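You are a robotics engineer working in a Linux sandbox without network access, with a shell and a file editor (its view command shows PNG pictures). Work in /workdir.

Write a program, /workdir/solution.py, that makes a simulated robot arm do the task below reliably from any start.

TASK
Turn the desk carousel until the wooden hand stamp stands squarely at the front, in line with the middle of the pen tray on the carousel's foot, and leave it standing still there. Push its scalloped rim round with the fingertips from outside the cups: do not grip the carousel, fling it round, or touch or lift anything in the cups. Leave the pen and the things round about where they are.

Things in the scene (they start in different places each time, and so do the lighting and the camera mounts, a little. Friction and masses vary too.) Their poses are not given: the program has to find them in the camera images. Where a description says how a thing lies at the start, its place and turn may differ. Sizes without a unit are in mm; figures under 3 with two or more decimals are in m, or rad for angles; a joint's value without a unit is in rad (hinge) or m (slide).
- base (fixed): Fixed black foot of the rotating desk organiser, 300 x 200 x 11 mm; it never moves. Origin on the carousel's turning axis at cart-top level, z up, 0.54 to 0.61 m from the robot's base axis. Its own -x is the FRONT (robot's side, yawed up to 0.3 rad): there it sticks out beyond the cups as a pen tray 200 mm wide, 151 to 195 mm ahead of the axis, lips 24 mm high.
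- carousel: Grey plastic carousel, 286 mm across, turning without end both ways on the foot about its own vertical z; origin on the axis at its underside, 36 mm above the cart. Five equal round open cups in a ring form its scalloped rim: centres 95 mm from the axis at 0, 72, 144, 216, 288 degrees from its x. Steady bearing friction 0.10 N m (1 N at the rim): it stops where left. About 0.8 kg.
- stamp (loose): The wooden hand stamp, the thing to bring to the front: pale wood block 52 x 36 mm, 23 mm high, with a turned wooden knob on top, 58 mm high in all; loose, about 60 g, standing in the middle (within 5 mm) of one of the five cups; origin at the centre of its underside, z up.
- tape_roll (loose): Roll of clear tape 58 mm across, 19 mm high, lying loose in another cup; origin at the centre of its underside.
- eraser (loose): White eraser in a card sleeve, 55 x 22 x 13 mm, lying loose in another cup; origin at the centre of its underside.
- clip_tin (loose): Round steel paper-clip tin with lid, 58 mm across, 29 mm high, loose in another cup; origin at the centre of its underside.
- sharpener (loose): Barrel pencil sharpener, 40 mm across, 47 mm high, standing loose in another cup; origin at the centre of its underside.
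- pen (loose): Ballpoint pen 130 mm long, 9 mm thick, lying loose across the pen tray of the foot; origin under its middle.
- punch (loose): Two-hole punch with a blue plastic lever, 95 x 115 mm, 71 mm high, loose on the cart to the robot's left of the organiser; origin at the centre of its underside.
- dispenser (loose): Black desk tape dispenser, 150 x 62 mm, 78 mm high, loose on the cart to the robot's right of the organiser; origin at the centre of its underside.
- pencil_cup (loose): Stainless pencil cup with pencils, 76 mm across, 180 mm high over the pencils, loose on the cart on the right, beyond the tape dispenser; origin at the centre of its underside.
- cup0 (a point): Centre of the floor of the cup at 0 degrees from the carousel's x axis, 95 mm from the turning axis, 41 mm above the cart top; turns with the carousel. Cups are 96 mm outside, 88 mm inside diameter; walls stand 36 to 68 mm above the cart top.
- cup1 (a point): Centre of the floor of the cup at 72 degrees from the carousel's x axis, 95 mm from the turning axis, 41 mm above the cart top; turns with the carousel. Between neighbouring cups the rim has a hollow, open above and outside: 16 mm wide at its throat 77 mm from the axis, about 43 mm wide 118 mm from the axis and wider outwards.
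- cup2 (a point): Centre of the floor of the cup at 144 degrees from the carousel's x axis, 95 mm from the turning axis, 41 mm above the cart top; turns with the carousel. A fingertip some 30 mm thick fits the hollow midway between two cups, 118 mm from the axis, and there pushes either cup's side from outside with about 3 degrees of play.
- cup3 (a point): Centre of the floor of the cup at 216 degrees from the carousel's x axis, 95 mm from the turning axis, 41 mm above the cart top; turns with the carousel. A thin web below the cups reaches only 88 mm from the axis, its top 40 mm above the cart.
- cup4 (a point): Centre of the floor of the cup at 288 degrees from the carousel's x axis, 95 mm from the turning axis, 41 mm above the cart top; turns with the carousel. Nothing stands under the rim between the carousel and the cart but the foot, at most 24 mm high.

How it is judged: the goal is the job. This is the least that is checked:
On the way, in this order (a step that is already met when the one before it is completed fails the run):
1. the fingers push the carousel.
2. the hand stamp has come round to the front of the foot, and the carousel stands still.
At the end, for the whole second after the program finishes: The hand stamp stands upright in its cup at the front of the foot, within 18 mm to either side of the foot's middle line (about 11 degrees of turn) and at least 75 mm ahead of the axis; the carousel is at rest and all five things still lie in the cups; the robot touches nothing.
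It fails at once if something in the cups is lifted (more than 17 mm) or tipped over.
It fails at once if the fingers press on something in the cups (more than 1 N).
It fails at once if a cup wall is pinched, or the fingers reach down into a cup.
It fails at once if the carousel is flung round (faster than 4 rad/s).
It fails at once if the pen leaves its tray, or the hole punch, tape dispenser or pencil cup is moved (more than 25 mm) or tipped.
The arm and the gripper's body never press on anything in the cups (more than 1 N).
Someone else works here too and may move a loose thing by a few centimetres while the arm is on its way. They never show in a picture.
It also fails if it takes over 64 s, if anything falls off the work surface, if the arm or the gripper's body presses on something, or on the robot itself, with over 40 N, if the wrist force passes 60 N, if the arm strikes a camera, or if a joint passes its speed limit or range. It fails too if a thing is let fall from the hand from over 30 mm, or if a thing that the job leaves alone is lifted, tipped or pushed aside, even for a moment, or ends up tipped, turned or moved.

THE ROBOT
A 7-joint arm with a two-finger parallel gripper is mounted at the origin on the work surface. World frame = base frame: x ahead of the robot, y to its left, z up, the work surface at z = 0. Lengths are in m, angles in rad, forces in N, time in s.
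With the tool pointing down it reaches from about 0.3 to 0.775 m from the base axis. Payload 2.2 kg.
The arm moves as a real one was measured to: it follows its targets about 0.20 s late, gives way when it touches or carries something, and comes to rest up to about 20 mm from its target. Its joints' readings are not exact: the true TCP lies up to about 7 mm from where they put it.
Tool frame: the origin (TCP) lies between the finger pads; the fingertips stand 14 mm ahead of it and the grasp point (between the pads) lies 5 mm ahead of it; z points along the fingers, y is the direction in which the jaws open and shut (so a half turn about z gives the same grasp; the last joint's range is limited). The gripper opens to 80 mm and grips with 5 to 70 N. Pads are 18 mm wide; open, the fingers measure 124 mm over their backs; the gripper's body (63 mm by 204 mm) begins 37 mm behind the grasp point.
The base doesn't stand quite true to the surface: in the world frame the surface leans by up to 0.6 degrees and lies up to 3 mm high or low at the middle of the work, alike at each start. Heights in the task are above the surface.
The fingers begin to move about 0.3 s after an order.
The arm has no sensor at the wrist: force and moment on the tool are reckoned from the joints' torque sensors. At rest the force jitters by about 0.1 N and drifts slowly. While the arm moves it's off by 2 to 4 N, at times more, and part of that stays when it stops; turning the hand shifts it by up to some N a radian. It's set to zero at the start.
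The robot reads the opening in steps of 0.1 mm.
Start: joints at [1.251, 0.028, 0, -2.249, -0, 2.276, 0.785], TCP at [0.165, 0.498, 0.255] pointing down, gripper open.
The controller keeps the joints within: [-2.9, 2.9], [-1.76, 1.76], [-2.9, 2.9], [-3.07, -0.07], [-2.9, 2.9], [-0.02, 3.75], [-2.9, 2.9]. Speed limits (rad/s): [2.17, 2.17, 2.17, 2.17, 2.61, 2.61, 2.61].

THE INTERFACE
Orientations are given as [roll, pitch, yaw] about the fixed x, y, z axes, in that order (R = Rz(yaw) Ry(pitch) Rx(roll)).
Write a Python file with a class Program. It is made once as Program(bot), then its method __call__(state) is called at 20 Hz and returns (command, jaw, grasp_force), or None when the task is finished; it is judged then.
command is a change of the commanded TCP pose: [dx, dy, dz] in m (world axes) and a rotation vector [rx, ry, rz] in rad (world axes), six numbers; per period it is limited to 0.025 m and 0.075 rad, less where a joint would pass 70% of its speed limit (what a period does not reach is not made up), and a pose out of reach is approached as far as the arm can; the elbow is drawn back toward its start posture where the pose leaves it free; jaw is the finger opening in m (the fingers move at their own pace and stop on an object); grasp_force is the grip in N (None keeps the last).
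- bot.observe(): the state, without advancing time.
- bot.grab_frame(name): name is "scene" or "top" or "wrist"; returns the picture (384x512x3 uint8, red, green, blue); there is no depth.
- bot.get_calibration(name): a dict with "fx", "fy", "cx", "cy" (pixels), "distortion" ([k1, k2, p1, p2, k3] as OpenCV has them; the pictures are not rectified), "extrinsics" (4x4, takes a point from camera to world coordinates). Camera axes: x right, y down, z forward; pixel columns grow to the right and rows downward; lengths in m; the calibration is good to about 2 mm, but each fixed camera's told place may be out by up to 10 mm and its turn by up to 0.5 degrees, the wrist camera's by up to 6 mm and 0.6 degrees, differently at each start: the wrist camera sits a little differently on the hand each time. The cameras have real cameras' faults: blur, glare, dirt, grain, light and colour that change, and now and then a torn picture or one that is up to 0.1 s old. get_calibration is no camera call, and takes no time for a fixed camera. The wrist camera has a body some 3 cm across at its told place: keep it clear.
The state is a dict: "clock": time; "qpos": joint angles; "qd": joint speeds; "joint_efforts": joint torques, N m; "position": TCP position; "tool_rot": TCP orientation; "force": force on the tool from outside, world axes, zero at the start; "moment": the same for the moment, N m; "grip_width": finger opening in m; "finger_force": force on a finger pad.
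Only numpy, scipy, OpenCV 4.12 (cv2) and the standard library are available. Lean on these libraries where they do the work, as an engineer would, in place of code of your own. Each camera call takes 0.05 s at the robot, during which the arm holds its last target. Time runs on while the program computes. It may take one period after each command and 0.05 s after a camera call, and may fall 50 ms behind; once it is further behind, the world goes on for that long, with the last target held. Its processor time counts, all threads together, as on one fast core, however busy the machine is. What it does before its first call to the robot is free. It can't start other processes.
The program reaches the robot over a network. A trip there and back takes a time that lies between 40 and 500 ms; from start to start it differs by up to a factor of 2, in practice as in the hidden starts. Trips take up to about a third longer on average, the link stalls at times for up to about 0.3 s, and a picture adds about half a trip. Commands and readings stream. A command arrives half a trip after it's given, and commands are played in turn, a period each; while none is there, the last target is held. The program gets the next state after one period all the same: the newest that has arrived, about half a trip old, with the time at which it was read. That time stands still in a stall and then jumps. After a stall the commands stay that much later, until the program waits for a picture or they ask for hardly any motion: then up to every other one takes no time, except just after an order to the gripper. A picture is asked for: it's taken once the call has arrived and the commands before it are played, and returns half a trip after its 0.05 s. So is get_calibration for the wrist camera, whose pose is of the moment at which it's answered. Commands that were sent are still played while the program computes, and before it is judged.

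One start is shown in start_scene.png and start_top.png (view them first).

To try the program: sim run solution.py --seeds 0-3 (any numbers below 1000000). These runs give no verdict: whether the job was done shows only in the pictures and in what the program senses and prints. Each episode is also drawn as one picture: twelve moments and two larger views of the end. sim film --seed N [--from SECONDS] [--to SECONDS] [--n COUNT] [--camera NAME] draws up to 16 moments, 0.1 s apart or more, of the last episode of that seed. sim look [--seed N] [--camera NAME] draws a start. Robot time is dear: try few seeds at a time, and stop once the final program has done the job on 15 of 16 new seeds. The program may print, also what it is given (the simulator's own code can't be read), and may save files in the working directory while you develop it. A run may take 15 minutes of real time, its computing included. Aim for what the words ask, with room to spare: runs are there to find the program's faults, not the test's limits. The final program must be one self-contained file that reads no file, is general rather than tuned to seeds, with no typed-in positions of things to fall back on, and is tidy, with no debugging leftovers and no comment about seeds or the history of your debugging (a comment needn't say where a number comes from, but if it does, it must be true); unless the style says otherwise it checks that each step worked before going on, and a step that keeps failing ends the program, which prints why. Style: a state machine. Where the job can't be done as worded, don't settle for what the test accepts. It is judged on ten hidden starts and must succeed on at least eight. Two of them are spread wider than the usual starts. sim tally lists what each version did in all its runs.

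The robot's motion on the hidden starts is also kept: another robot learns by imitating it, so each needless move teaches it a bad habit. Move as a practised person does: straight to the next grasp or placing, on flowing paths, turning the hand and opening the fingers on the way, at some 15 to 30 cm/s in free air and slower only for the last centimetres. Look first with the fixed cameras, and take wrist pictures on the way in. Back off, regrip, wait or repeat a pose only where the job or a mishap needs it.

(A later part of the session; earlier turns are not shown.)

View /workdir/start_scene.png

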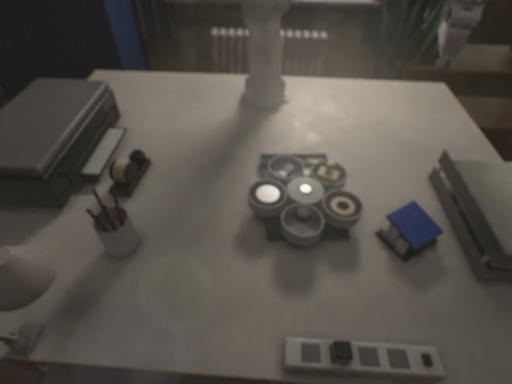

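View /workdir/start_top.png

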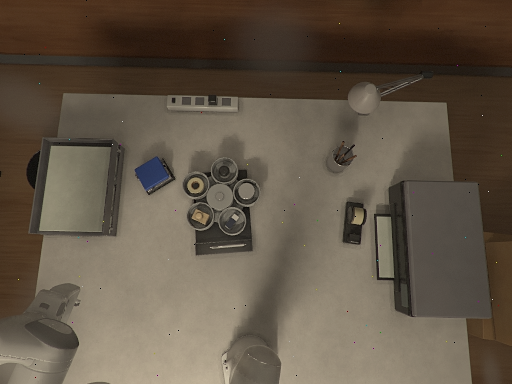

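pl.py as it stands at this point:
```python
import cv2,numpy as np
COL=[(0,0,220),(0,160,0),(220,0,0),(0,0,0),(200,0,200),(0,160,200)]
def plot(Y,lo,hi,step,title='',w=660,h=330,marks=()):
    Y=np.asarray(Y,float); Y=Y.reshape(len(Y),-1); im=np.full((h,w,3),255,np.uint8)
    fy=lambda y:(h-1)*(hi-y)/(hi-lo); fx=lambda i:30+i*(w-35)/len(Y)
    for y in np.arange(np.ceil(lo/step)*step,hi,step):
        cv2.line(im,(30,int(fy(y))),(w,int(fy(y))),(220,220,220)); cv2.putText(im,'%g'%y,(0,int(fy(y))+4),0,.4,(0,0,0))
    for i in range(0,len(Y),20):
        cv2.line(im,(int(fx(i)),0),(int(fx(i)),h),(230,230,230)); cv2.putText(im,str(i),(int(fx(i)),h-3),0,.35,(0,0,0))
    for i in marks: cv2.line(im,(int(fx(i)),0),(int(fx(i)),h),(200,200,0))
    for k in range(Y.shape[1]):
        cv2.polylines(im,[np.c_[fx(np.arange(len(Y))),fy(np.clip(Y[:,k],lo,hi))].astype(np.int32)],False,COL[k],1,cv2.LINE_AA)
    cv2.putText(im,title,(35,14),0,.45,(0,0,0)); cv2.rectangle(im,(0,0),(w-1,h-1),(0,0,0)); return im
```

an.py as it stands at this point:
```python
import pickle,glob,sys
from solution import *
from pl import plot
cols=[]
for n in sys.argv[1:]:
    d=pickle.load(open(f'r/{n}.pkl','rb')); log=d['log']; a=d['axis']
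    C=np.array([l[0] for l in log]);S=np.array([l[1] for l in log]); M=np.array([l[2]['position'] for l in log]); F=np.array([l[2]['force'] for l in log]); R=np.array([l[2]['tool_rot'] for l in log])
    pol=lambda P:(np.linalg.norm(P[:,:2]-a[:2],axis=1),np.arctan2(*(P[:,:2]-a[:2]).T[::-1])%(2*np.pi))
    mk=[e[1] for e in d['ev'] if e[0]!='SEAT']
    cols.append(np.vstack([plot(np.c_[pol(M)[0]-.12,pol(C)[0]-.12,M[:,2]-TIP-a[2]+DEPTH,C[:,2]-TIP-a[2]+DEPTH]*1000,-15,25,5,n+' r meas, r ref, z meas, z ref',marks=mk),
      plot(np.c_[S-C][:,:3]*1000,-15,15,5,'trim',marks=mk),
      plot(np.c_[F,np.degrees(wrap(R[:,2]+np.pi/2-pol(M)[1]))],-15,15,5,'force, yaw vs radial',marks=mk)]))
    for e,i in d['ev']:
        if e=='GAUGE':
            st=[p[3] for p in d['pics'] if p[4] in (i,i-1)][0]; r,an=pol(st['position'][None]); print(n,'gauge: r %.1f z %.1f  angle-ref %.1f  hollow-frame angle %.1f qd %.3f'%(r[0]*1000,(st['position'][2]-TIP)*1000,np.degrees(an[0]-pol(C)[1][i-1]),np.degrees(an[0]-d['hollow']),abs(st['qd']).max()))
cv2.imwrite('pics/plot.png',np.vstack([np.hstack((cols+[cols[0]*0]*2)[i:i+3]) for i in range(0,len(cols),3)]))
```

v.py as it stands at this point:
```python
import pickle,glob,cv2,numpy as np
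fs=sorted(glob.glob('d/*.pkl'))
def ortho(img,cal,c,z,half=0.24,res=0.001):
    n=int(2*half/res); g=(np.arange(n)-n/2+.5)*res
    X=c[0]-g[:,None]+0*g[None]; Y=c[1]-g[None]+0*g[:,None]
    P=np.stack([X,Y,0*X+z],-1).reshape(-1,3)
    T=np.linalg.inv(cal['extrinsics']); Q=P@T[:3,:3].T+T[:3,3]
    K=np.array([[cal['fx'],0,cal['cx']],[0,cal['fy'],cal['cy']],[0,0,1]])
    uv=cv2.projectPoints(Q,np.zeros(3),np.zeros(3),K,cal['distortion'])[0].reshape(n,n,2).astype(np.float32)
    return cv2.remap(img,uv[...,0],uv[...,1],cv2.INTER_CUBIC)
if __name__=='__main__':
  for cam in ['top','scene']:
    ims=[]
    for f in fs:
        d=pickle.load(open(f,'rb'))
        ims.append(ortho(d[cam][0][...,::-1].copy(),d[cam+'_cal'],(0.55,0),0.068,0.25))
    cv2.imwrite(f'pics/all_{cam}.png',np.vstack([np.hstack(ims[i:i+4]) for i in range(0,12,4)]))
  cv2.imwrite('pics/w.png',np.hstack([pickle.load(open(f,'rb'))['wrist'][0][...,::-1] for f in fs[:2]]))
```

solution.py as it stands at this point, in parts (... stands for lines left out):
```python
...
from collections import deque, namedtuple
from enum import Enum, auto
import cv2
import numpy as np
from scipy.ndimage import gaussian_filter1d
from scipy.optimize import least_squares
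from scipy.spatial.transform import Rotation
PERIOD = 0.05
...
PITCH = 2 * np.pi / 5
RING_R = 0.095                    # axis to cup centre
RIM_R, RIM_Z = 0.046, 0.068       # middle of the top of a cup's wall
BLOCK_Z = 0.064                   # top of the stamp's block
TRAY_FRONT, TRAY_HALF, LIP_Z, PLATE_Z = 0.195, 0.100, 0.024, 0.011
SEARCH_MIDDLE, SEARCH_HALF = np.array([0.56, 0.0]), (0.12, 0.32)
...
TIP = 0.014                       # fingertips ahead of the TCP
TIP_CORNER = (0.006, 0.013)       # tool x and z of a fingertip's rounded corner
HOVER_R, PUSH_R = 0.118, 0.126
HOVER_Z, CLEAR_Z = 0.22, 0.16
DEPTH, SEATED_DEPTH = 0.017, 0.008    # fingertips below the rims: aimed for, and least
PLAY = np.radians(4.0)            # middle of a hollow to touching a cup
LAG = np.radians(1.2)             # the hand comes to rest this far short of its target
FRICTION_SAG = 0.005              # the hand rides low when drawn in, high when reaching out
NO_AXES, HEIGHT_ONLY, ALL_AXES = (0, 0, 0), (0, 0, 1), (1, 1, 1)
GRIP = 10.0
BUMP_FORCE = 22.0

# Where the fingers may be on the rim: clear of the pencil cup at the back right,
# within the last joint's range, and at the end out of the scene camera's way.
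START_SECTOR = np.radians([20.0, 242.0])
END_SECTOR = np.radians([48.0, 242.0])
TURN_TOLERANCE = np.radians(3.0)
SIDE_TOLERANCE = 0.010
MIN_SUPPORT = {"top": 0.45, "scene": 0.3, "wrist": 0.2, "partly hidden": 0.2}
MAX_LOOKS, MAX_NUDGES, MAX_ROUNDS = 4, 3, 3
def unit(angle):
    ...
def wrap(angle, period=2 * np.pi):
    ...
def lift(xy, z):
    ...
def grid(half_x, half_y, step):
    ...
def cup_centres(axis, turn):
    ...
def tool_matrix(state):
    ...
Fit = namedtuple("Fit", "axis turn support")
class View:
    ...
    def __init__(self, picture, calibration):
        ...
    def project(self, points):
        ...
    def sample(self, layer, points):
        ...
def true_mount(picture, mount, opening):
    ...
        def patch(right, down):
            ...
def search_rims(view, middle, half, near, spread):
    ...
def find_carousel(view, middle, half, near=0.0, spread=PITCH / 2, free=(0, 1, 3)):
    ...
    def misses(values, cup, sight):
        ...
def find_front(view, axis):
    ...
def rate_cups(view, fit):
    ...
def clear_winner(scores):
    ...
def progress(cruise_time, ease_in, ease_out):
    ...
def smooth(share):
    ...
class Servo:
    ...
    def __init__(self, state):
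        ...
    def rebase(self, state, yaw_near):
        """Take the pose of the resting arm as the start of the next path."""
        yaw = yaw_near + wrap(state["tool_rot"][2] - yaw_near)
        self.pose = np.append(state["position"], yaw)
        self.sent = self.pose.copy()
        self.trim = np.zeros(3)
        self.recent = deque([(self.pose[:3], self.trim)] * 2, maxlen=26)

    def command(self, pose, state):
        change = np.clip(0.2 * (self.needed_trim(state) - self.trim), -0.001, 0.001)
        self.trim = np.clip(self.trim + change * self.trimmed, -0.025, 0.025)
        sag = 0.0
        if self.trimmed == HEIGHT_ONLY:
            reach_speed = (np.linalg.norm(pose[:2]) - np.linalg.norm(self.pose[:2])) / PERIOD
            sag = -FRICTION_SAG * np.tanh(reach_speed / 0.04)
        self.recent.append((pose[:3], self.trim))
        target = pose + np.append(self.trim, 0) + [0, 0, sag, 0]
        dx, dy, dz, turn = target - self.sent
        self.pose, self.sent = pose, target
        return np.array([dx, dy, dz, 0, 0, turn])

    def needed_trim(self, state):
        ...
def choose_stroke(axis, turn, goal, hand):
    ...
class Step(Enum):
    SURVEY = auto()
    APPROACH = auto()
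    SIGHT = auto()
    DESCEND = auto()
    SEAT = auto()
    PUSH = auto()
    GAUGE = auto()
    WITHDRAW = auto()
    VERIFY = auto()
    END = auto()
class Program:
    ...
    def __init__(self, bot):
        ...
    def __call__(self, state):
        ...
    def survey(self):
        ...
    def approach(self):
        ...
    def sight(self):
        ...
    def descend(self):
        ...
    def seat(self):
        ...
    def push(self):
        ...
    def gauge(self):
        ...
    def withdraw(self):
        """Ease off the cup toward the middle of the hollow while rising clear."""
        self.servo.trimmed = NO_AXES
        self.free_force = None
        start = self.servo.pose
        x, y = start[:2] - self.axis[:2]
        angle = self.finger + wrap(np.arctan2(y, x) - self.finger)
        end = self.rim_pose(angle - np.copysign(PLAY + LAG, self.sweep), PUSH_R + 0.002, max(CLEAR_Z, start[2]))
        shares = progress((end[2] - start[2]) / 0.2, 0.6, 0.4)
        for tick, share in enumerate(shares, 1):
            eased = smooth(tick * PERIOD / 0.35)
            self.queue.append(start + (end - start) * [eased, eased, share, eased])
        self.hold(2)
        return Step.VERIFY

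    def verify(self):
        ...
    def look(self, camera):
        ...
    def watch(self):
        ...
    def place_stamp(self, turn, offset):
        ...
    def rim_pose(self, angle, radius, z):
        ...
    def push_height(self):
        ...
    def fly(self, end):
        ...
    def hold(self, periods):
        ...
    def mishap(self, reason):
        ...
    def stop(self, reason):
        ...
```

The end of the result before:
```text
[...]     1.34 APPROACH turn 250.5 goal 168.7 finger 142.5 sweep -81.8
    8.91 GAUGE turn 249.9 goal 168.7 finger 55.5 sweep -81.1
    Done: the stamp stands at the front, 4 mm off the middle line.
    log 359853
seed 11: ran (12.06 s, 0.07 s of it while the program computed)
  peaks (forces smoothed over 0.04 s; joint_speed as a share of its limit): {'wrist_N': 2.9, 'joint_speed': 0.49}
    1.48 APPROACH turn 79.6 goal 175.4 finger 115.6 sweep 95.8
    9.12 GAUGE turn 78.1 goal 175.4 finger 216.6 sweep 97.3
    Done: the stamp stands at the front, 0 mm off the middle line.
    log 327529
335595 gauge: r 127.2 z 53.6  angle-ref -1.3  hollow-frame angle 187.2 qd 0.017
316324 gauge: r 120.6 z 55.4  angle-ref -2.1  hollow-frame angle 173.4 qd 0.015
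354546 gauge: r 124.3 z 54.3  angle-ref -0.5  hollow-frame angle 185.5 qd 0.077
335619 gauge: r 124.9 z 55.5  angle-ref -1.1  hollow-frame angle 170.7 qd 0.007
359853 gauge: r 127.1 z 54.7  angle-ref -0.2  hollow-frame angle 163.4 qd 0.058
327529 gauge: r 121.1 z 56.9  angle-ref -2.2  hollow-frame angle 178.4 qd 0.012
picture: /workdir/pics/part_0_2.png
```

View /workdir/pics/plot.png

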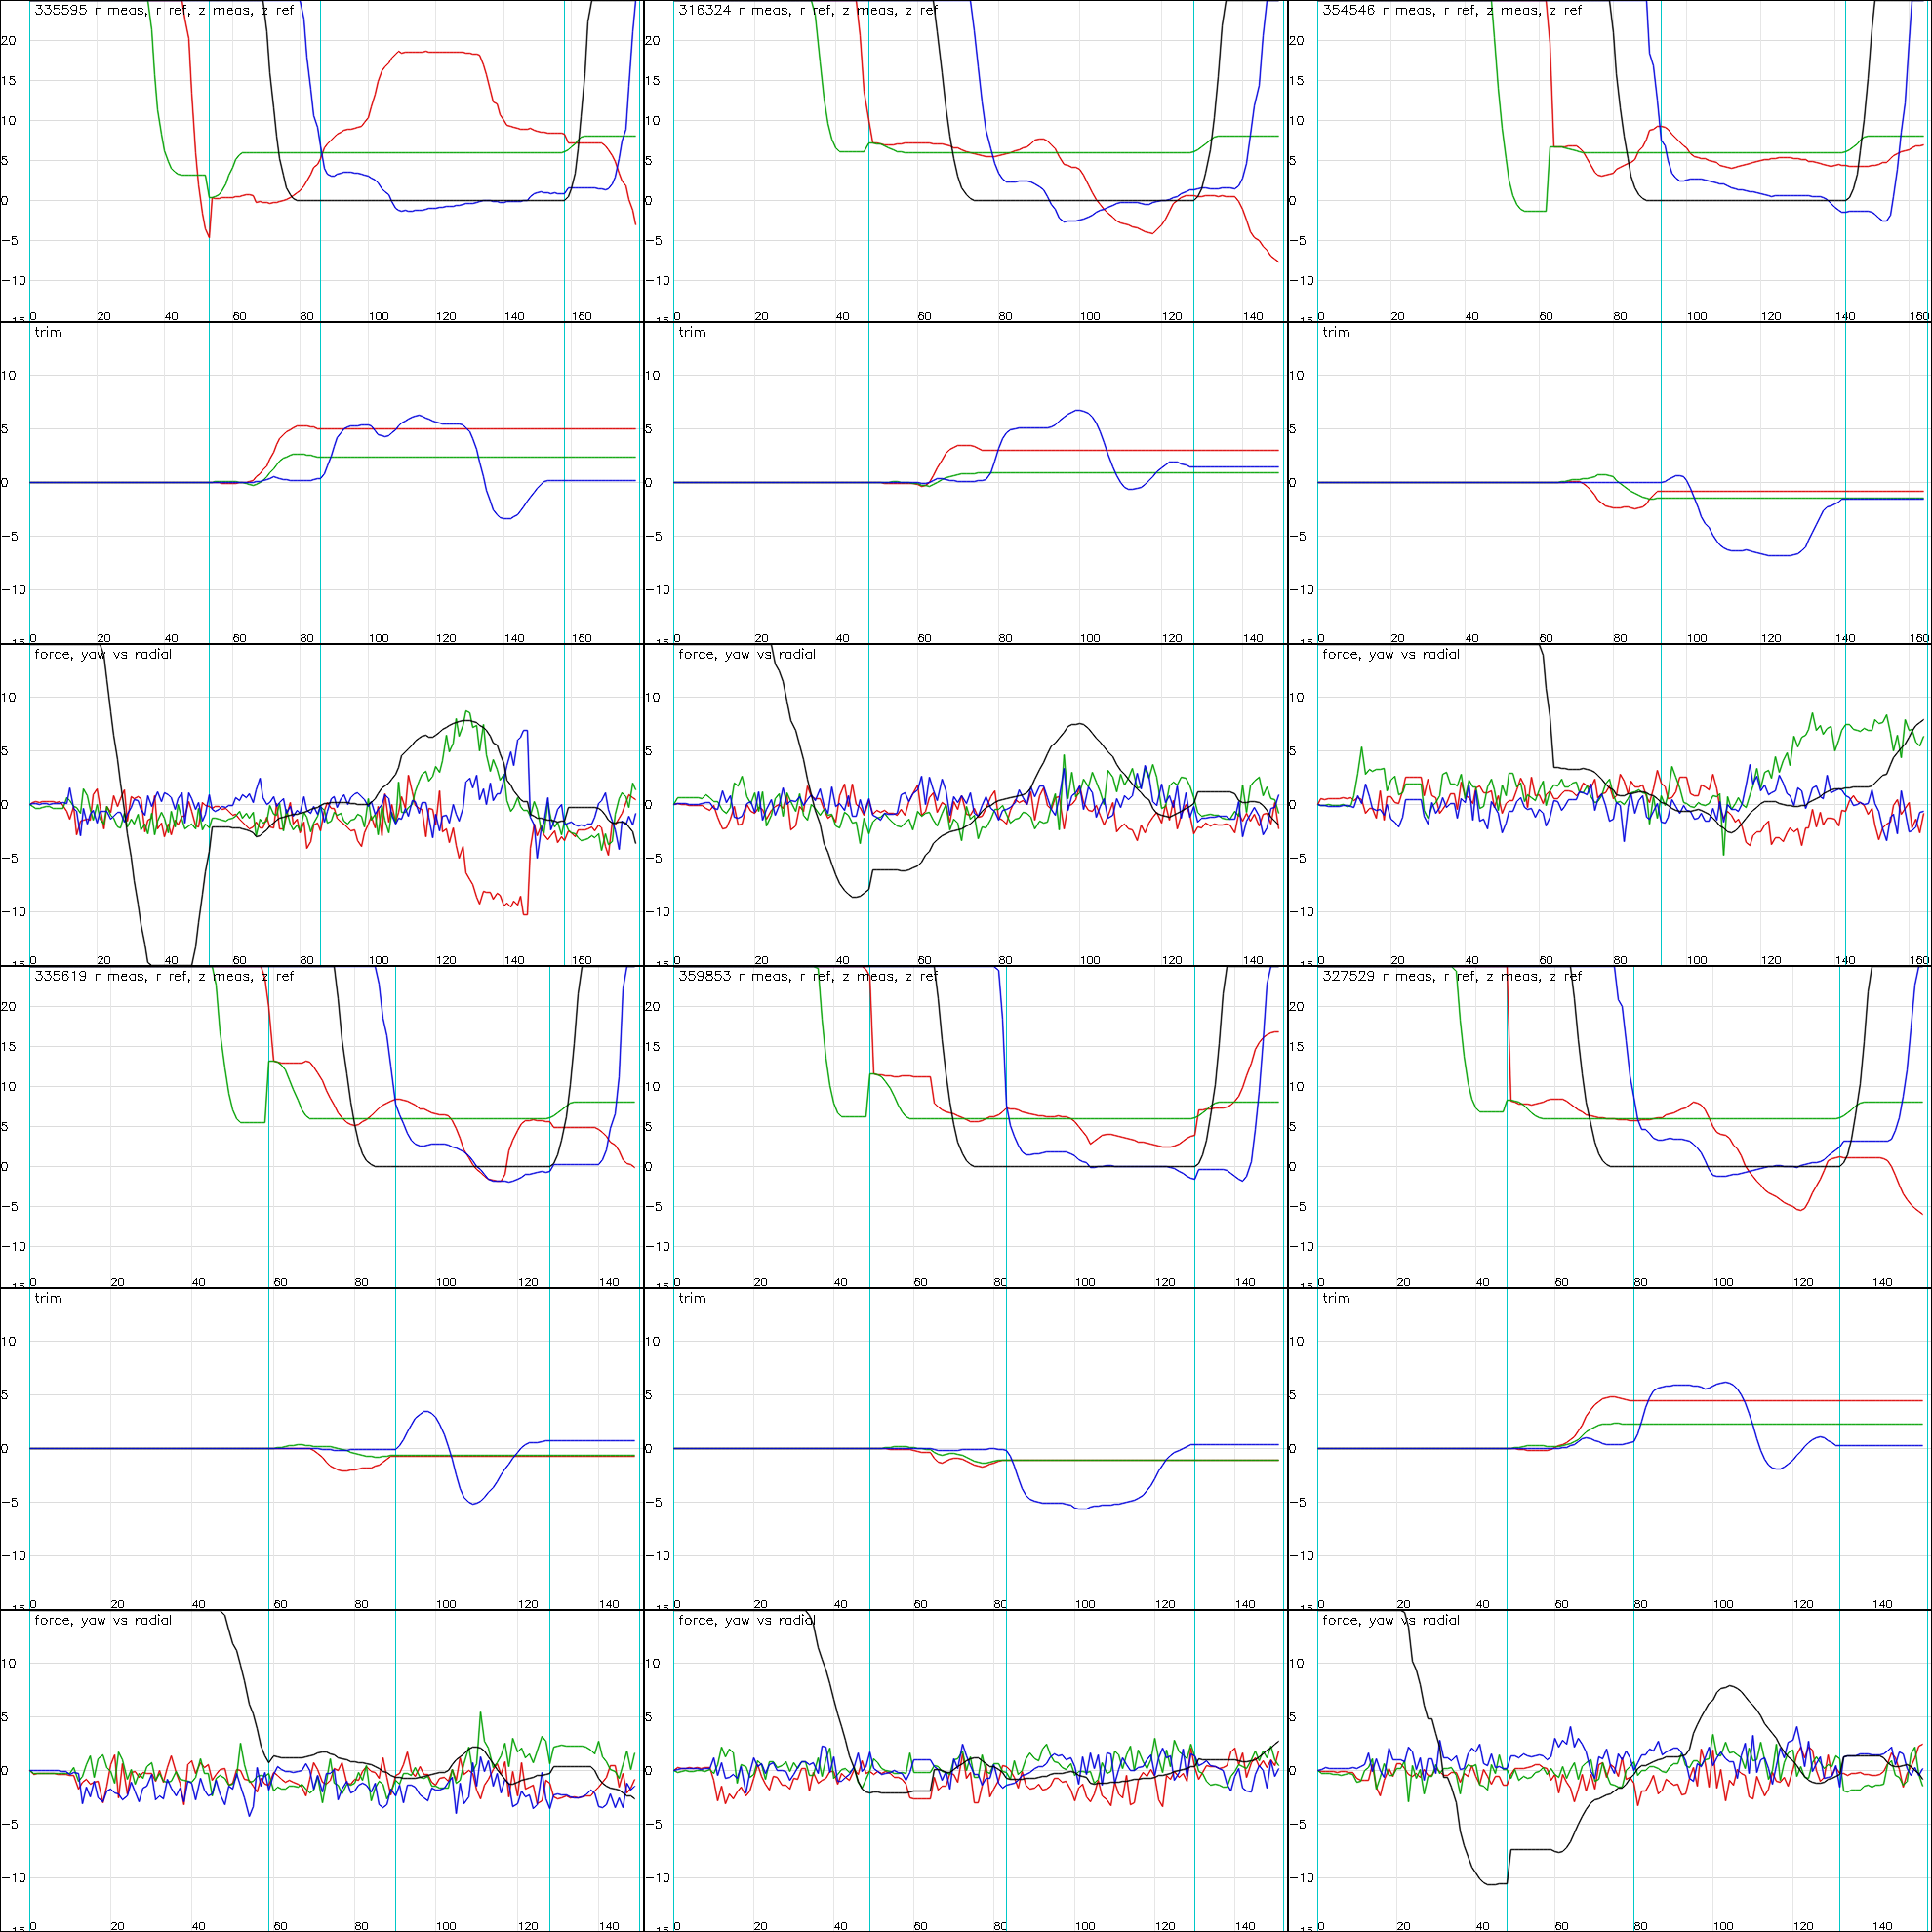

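```bash
cd /workdir; cat > t6.py <<'E'
import pickle,glob
from solution import *
from pl import plot
P=[]
def one(C,S,M,R,a,i0,i1,name):
    ang=np.unwrap(R[:,2])+np.pi/2; ang+=2*np.pi*np.round((C[i0,3]+np.pi/2-ang[i0])/2/np.pi)
    r=np.linalg.norm(C[i1-5,:2]-a[:2]); ref=a[:2]+r*unit(ang); e=M[:,:2]-ref; u=ref/np.linalg.norm(ref,axis=1)[:,None]
    v=np.gradient(cv2.GaussianBlur(ref,(1,7),2),axis=0)/.05
    cr=lambda u,w:u[:,0]*w[:,1]-u[:,1]*w[:,0]
    P.append(plot(np.c_[(e*u).sum(1)*1000,cr(u,e)*1000,(v*u).sum(1)*50,cr(u,v)*50][i0:i1],-20,20,5,name+' reach err R, side err G, v_reach B, v_side K',h=260))
for f in sorted(glob.glob('m/*.pkl')):
    log,pics,a,th=pickle.load(open(f,'rb')); C=np.array([l[0] for l in log])
    one(C,C,np.array([l[1]['position'] for l in log]),np.array([l[1]['tool_rot'] for l in log]),a,95,295,f)
import sys
for n in sys.argv[1:]:
    d=pickle.load(open(f'r/{n}.pkl','rb')); log=d['log']; ev=dict(d['ev'][::-1])
    one(np.array([l[0] for l in log]),0,np.array([l[2]['position'] for l in log]),np.array([l[2]['tool_rot'] for l in log]),d['axis'],ev['PUSH'],ev['GAUGE']+4,n)
cv2.imwrite('pics/plot.png',np.vstack([np.hstack(P[i:i+3]) for i in range(0,len(P),3)]))
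E
python3 t6.py $(grep " log " o.txt | awk '{print $2}')
```

View /workdir/pics/plot.png

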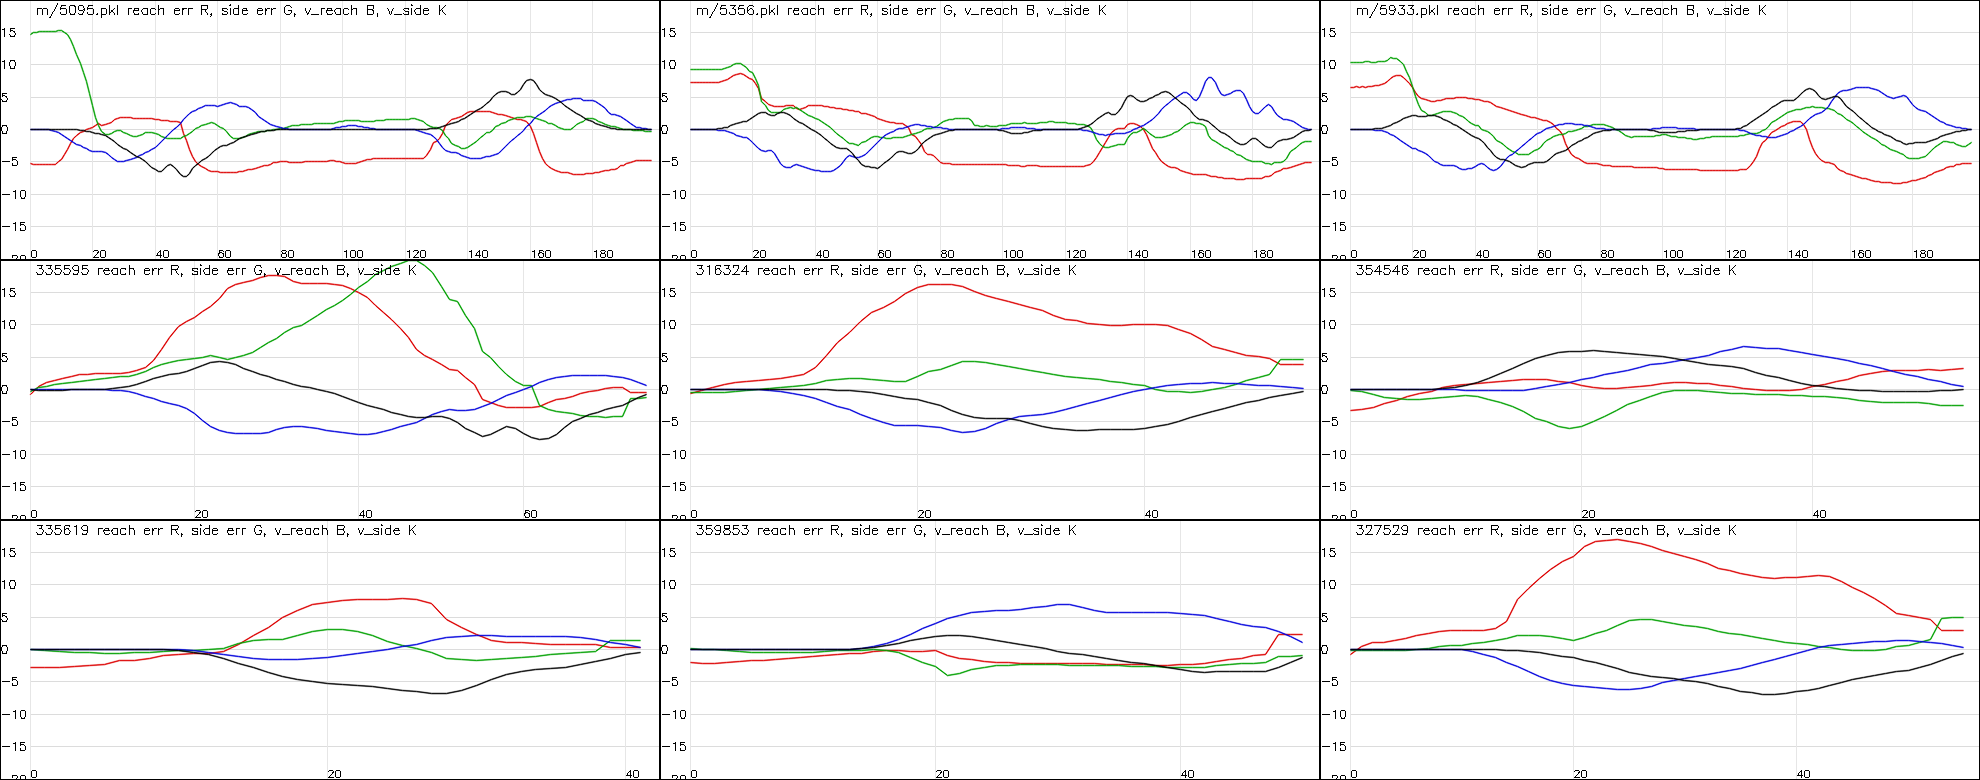

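```bash
cd /workdir; python3 - <<'E'
s=open('solution.py').read()
def rep(a,b):
    global s
    assert s.count(a)==1,a
    s=s.replace(a,b)
rep('''FRICTION_SAG = 0.005              # the hand rides low when drawn in, high when reaching out
''','''FRICTION_SAG = 0.005              # the hand rides low when drawn in, high when reaching out
FRICTION_TRAIL = 0.011            # and when drawn in it trails by this much
''')
rep('''        self.trim = np.zeros(3)
''','''        self.trim = np.zeros(3)
        self.trail = 0.0
''')
rep('''            reach_speed = (np.linalg.norm(pose[:2]) - np.linalg.norm(self.pose[:2])) / PERIOD
            sag = -FRICTION_SAG * np.tanh(reach_speed / 0.04)
''','''            outward = np.linalg.norm(pose[:2]) - np.linalg.norm(self.pose[:2])
            sag = FRICTION_SAG * np.tanh(-outward / PERIOD / 0.04)
            self.trail = np.clip(self.trail - 1.3 * outward, 0, FRICTION_TRAIL)
''')
rep('''        target = pose + np.append(self.trim, 0) + [0, 0, sag, 0]
''','''        friction = np.append(-self.trail * pose[:2] / np.linalg.norm(pose[:2]), sag)
        target = pose + np.append(self.trim + friction, 0)
''')
rep("PUSH_R + 0.002","PUSH_R + 0.004")
open('solution.py','w').write(s)
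E
cat solution.py dbg.py > dev.py; (sim run dev.py --seeds 2; sim run dev.py --seeds 20-24) | tee o.txt | grep -E "seed|peaks|GAUGE|Done|Stop|Back|APPR|log|Error|fit"|grep -v drawn; python3 an.py $(grep " log " o.txt | awk '{print $2}')
```

View /workdir/pics/plot.png

```text
seed 2: ran (15.36 s, 0.06 s of it while the program computed)
  peaks (forces smoothed over 0.04 s; joint_speed as a share of its limit): {'wrist_N': 6.5, 'joint_speed': 0.53}
       fit [535.7  96.6  68. ] 23.0 q0.74
       fit [524.8 100.2  68. ] 23.1 q0.61
    1.73 APPROACH turn 23.0 goal 183.3 finger 59.0 sweep 160.3
       fit [529.8  92.7  69.4] 21.6 q0.46
       fit [524.8 100.2  68. ] 180.2 q0.52
    10.79 GAUGE turn 21.6 goal 183.3 finger 224.5 sweep 3.1
       fit [524.8 100.2  68. ] 184.1 q0.50
    12.33 GAUGE turn 21.6 goal 183.3 finger 227.5 sweep 3.1
       fit [524.8 100.2  68. ] 184.2 q0.52
    Done: the stamp stands at the front, 2 mm off the middle line.
    log 335595
seed 20: ran (11.47 s, 0.07 s of it while the program computed)
  peaks (forces smoothed over 0.04 s; joint_speed as a share of its limit): {'wrist_N': 2.63, 'joint_speed': 0.4}
       fit [616.  128.4  68. ] -28.6 q0.74
       fit [618.1 131.8  68. ] -29.0 q0.72
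    1.28 APPROACH turn 259.4 goal 195.2 finger 151.4 sweep -64.2
       fit [622.8 131.   72.9] 258.4 q0.39
       fit [618.1 131.8  68. ] 195.8 q0.52
    8.47 GAUGE turn 258.4 goal 195.2 finger 82.0 sweep -63.2
       fit [618.1 131.8  68. ] 195.7 q0.58
    Done: the stamp stands at the front, 3 mm off the middle line.
    log 355218
seed 21: ran (19.03 s, 0.12 s of it while the program computed)
  peaks (forces smoothed over 0.04 s; joint_speed as a share of its limit): {'wrist_N': 2.51, 'joint_speed': 0.39}
       fit [618.3 -14.7  68. ] 25.6 q0.73
       fit [602.8 -24.3  68. ] 25.7 q0.59
    0.97 APPROACH turn 241.6 goal 165.5 finger 133.6 sweep -76.1
       fit [614.3 -24.5  78.6] 241.0 q0.37
       fit [602.8 -24.3  68. ] 167.7 q0.34
    8.08 GAUGE turn 241.0 goal 165.5 finger 52.3 sweep -75.5
       fit [602.8 -24.3  68. ] 167.9 q0.42
    9.47 APPROACH turn 167.9 goal 156.3 finger 59.9 sweep -11.7
       fit [611.6 -29.1  70.1] 166.7 q0.34
       fit [602.8 -24.3  68. ] 155.5 q0.34
    14.03 GAUGE turn 166.7 goal 156.3 finger 43.1 sweep -10.5
       fit [602.8 -24.3  68. ] 155.6 q0.41
       fit [618.3 -14.7  68. ] 156.1 q0.47
       fit [602.8 -24.3  68. ] 155.7 q0.39
       fit [618.3 -14.7  68. ] 156.1 q0.47
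       fit [602.8 -24.3  68. ] 155.6 q0.37
       fit [618.3 -14.7  68. ] 156.1 q0.47
       fit [602.8 -24.3  68. ] 155.7 q0.39
       fit [618.3 -14.7  68. ] 156.1 q0.47
    Stopped: the stamp could not be seen to check where it stands.
    log 354376
seed 22: ran (13.12 s)
  peaks (forces smoothed over 0.04 s; joint_speed as a share of its limit): {'wrist_N': 3.04, 'joint_speed': 0.5}
       fit [531.5 -76.5  68. ] -5.2 q0.88
       fit [525.4 -67.1  68. ] -5.4 q0.52
    1.43 APPROACH turn 282.8 goal 177.3 finger 174.8 sweep -105.5
       fit [538.8 -77.6  73.9] 282.5 q0.41
       fit [525.4 -67.1  68. ] 175.5 q0.37
    10.09 GAUGE turn 282.5 goal 177.3 finger 64.1 sweep -105.2
       fit [525.4 -67.1  68. ] 174.8 q0.50
    Done: the stamp stands at the front, 9 mm off the middle line.
    log 324409
seed 23: ran (11.98 s, 0.05 s of it while the program computed)
  peaks (forces smoothed over 0.04 s; joint_speed as a share of its limit): {'wrist_N': 3.94, 'joint_speed': 0.5}
       fit [605.4 -82.9  68. ] -19.2 q0.91
       fit [600.2 -70.5  68. ] -19.1 q0.64
    0.92 APPROACH turn 52.8 goal 175.8 finger 88.8 sweep 123.0
       fit [609.6 -80.   72.6] 52.0 q0.42
       fit [600.2 -70.5  68. ] 175.2 q0.54
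    9.23 GAUGE turn 52.0 goal 175.8 finger 217.0 sweep 123.8
       fit [600.2 -70.5  68. ] 175.3 q0.60
    Done: the stamp stands at the front, 2 mm off the middle line.
    log 344926
seed 24: ran (12.15 s, 0.17 s of it while the program computed)
  peaks (forces smoothed over 0.04 s; joint_speed as a share of its limit): {'wrist_N': 2.59, 'joint_speed': 0.44}
       fit [592.2 -69.2  68. ] -20.9 q0.86
       fit [600.3 -77.3  68. ] -21.3 q0.61
    1.36 APPROACH turn 267.1 goal 178.5 finger 159.1 sweep -88.6
       fit [604.7 -87.5  74. ] 266.2 q0.39
       fit [600.3 -77.3  68. ] 178.3 q0.43
    9.24 GAUGE turn 266.2 goal 178.5 finger 65.3 sweep -87.7
       fit [600.3 -77.3  68. ] 177.8 q0.55
    Done: the stamp stands at the front, 9 mm off the middle line.
    log 342783
335595 gauge: r 128.7 z 53.9  angle-ref -0.9  hollow-frame angle 187.5 qd 0.015
335595 gauge: r 128.7 z 53.7  angle-ref -0.1  hollow-frame angle 191.4 qd 0.014
355218 gauge: r 128.3 z 54.6  angle-ref -0.7  hollow-frame angle 189.3 qd 0.054
354376 gauge: r 132.9 z 58.4  angle-ref -0.2  hollow-frame angle 160.3 qd 0.079
354376 gauge: r 127.4 z 54.8  angle-ref -0.2  hollow-frame angle 150.9 qd 0.013
324409 gauge: r 123.8 z 53.7  angle-ref -0.8  hollow-frame angle 171.3 qd 0.060
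344926 gauge: r 124.4 z 56.1  angle-ref -0.7  hollow-frame angle 180.3 qd 0.022
342783 gauge: r 126.2 z 54.6  angle-ref -0.8  hollow-frame angle 172.6 qd 0.071
```

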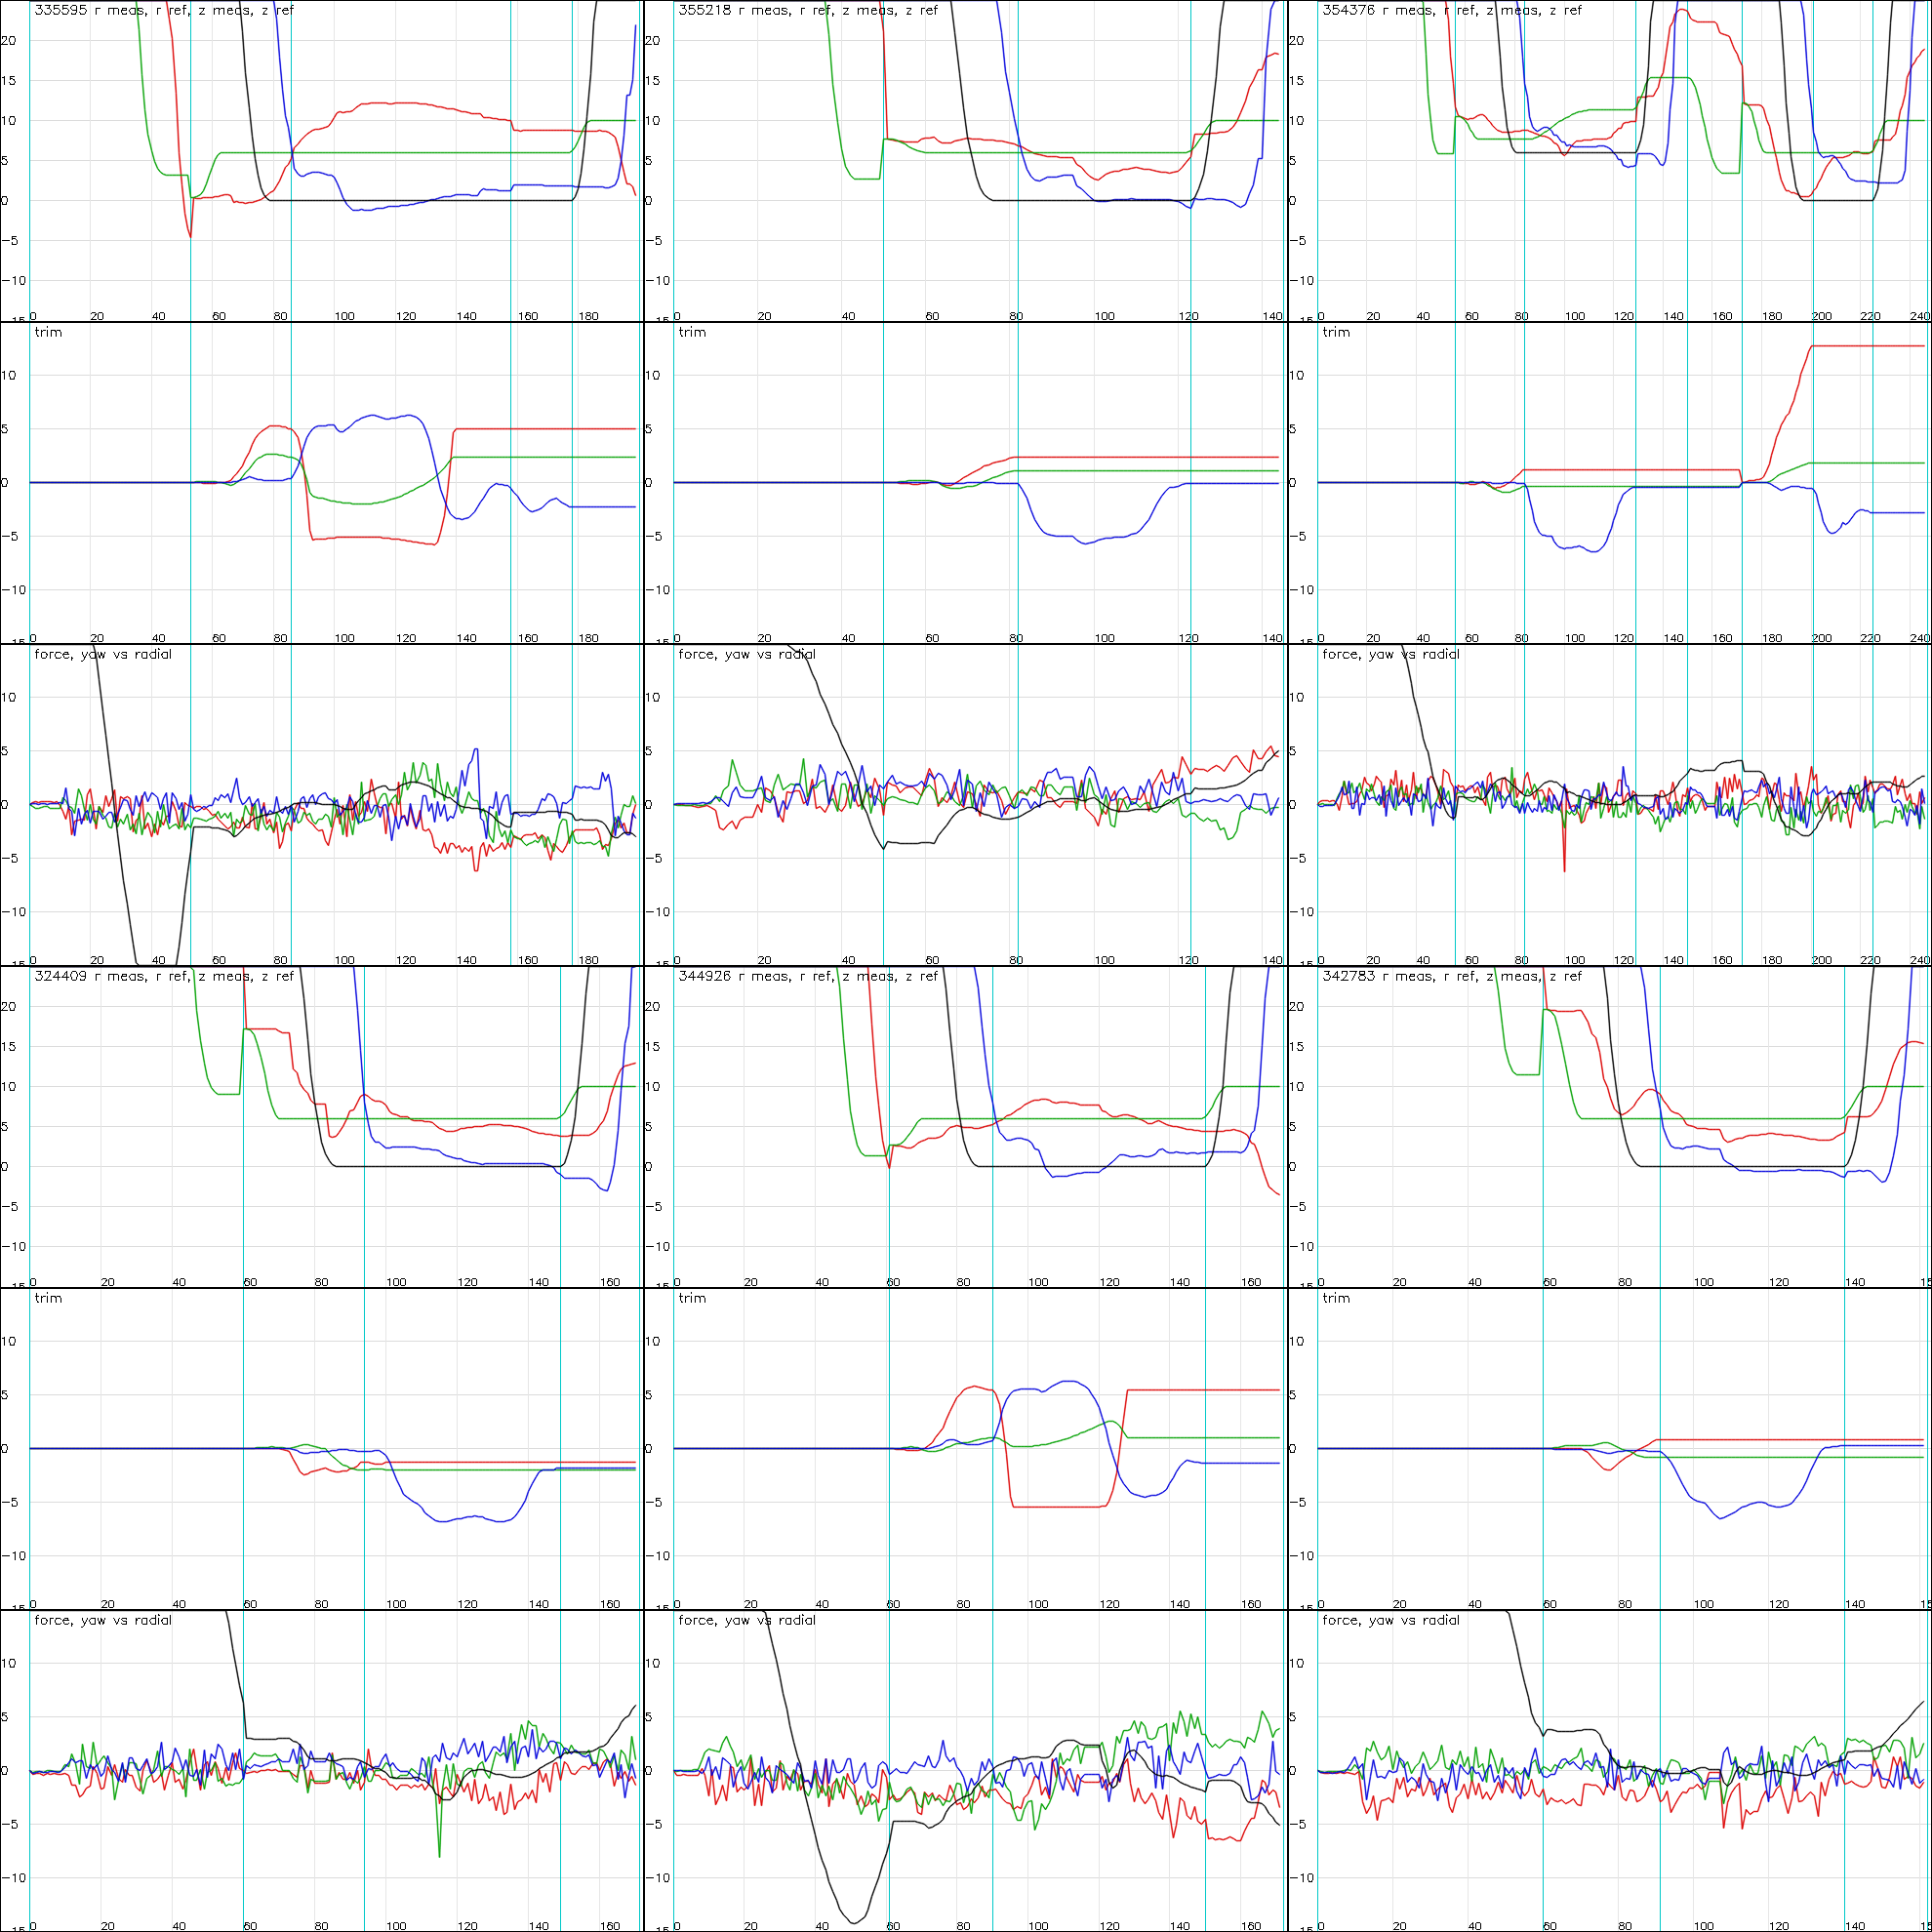

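```bash
cd /workdir; cat > t7.py <<'E'
import pickle
from solution import *
from v import ortho
d=pickle.load(open('r/354376.pkl','rb')); print([(p[0],p[4]) for p in d['pics']])
L=[]
for i,p in enumerate(d['pics'][:9]):
    im=p[1][...,::-1].copy()
    if p[0]=='wrist' and i:
        v=View(p[1],dict(d['mount'],extrinsics=tool_matrix(p[3])@d['mount']['extrinsics'])); f=find_carousel(v,d['axis'],(.03,.03),free=(0,1,2,3)); print(f,p[3]['position'],p[3]['qd'].round(3))
        for u in v.project(lift(cup_centres(f.axis,f.turn)[:,None]+RIM_R*unit(np.arange(40)*np.pi/20),f.axis[2])).reshape(-1,2): cv2.circle(im,tuple(u.astype(int)),1,(0,0,255),-1)
    L.append(im)
L=[L[i] for i in(0,3,6,5)]
for n in ('354376','324409','342783','355218'):
    d=pickle.load(open(f'r/{n}.pkl','rb')); p=d['pics'][5]
    L.append(cv2.resize(ortho(p[1][...,::-1].copy(),p[2],d['axes']['scene'],.068,.192),(512,384)))
cv2.imwrite('pics/w.png',np.vstack([np.hstack(L[:4]),np.hstack(L[4:])]))
E
python3 t7.py; grep -E "^seed.*ran|cups" o.txt
```

View /workdir/pics/w.png

```text
[('wrist', 0), ('top', 0), ('scene', 0), ('wrist', 55), ('scene', 128), ('scene', 149), ('wrist', 171), ('scene', 224), ('scene', 246), ('top', 246), ('scene', 246), ('top', 246), ('scene', 246), ('top', 246), ('scene', 246), ('top', 246)]
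Fit(axis=array([ 0.61439609, -0.02464133,  0.07842358]), turn=np.float64(0.4357549652780513), support=np.float64(0.37)) [0.52299856 0.06666126 0.21837476] [-0.107 -0.001  0.116  0.005 -0.002  0.    -0.   ]
Fit(axis=array([ 0.61224478, -0.02867338,  0.0713372 ]), turn=np.float64(0.39586980924004495), support=np.float64(0.33)) [0.68542571 0.08052133 0.21567253] [-0.022  0.     0.028 -0.014 -0.014  0.     0.001]
seed 2: ran (15.36 s, 0.06 s of it while the program computed)
       cups [0.189 0.005 0.    0.007 0.   ] [-3.1  0.4]
       cups [0.154 0.023 0.    0.    0.   ] [-3.2 -0.8]
       cups [0.131 0.003 0.    0.    0.008] [ 8.5 -1.6]
seed 20: ran (11.47 s, 0.07 s of it while the program computed)
       cups [0.001 0.    0.    0.    0.184] [ 0.7 -3.3]
       cups [0.002 0.    0.    0.    0.153] [ 2.6 -4.1]
       cups [0.149 0.003 0.    0.    0.   ] [ 2.3 -3.2]
seed 21: ran (19.03 s, 0.12 s of it while the program computed)
       cups [0.    0.    0.002 0.195 0.   ] [-2.  -4.1]
       cups [0.    0.    0.001 0.097 0.   ] [ 0.2 -5.2]
       cups [0.043 0.    0.    0.    0.   ] [-11.6 -13.3]
       cups [0.    0.    0.    0.    0.021] [ 6.7 15.7]
       cups [0.003 0.    0.    0.004 0.001] [10. -4.]
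       cups [0.   0.   0.   0.   0.02] [ 7.9 15.8]
       cups [0.003 0.    0.    0.006 0.   ] [10.  -3.9]
       cups [0.    0.    0.    0.    0.018] [ 8.4 15.7]
       cups [0.003 0.    0.    0.005 0.   ] [10.9 -4.2]
       cups [0.    0.    0.    0.    0.019] [ 7.7 15.8]
       cups [0.004 0.    0.    0.001 0.   ] [-11.8   9.1]
seed 22: ran (13.12 s)
       cups [0.    0.003 0.    0.    0.186] [1.5 2. ]
       cups [0.    0.016 0.    0.001 0.136] [-5.5 -2.2]
       cups [0.095 0.    0.013 0.    0.   ] [  5.4 -14.9]
seed 23: ran (11.98 s, 0.05 s of it while the program computed)
       cups [0.    0.193 0.    0.    0.006] [0.2 1.8]
       cups [0.    0.153 0.    0.    0.003] [2.9 1.5]
       cups [0.101 0.    0.    0.002 0.   ] [-3.1  0.1]
seed 24: ran (12.15 s, 0.17 s of it while the program computed)
       cups [0.003 0.    0.    0.005 0.192] [0.8 1.4]
       cups [0.    0.    0.    0.012 0.155] [ 6.1 -0. ]
       cups [0.068 0.002 0.    0.    0.   ] [ 10.7 -11.3]
```

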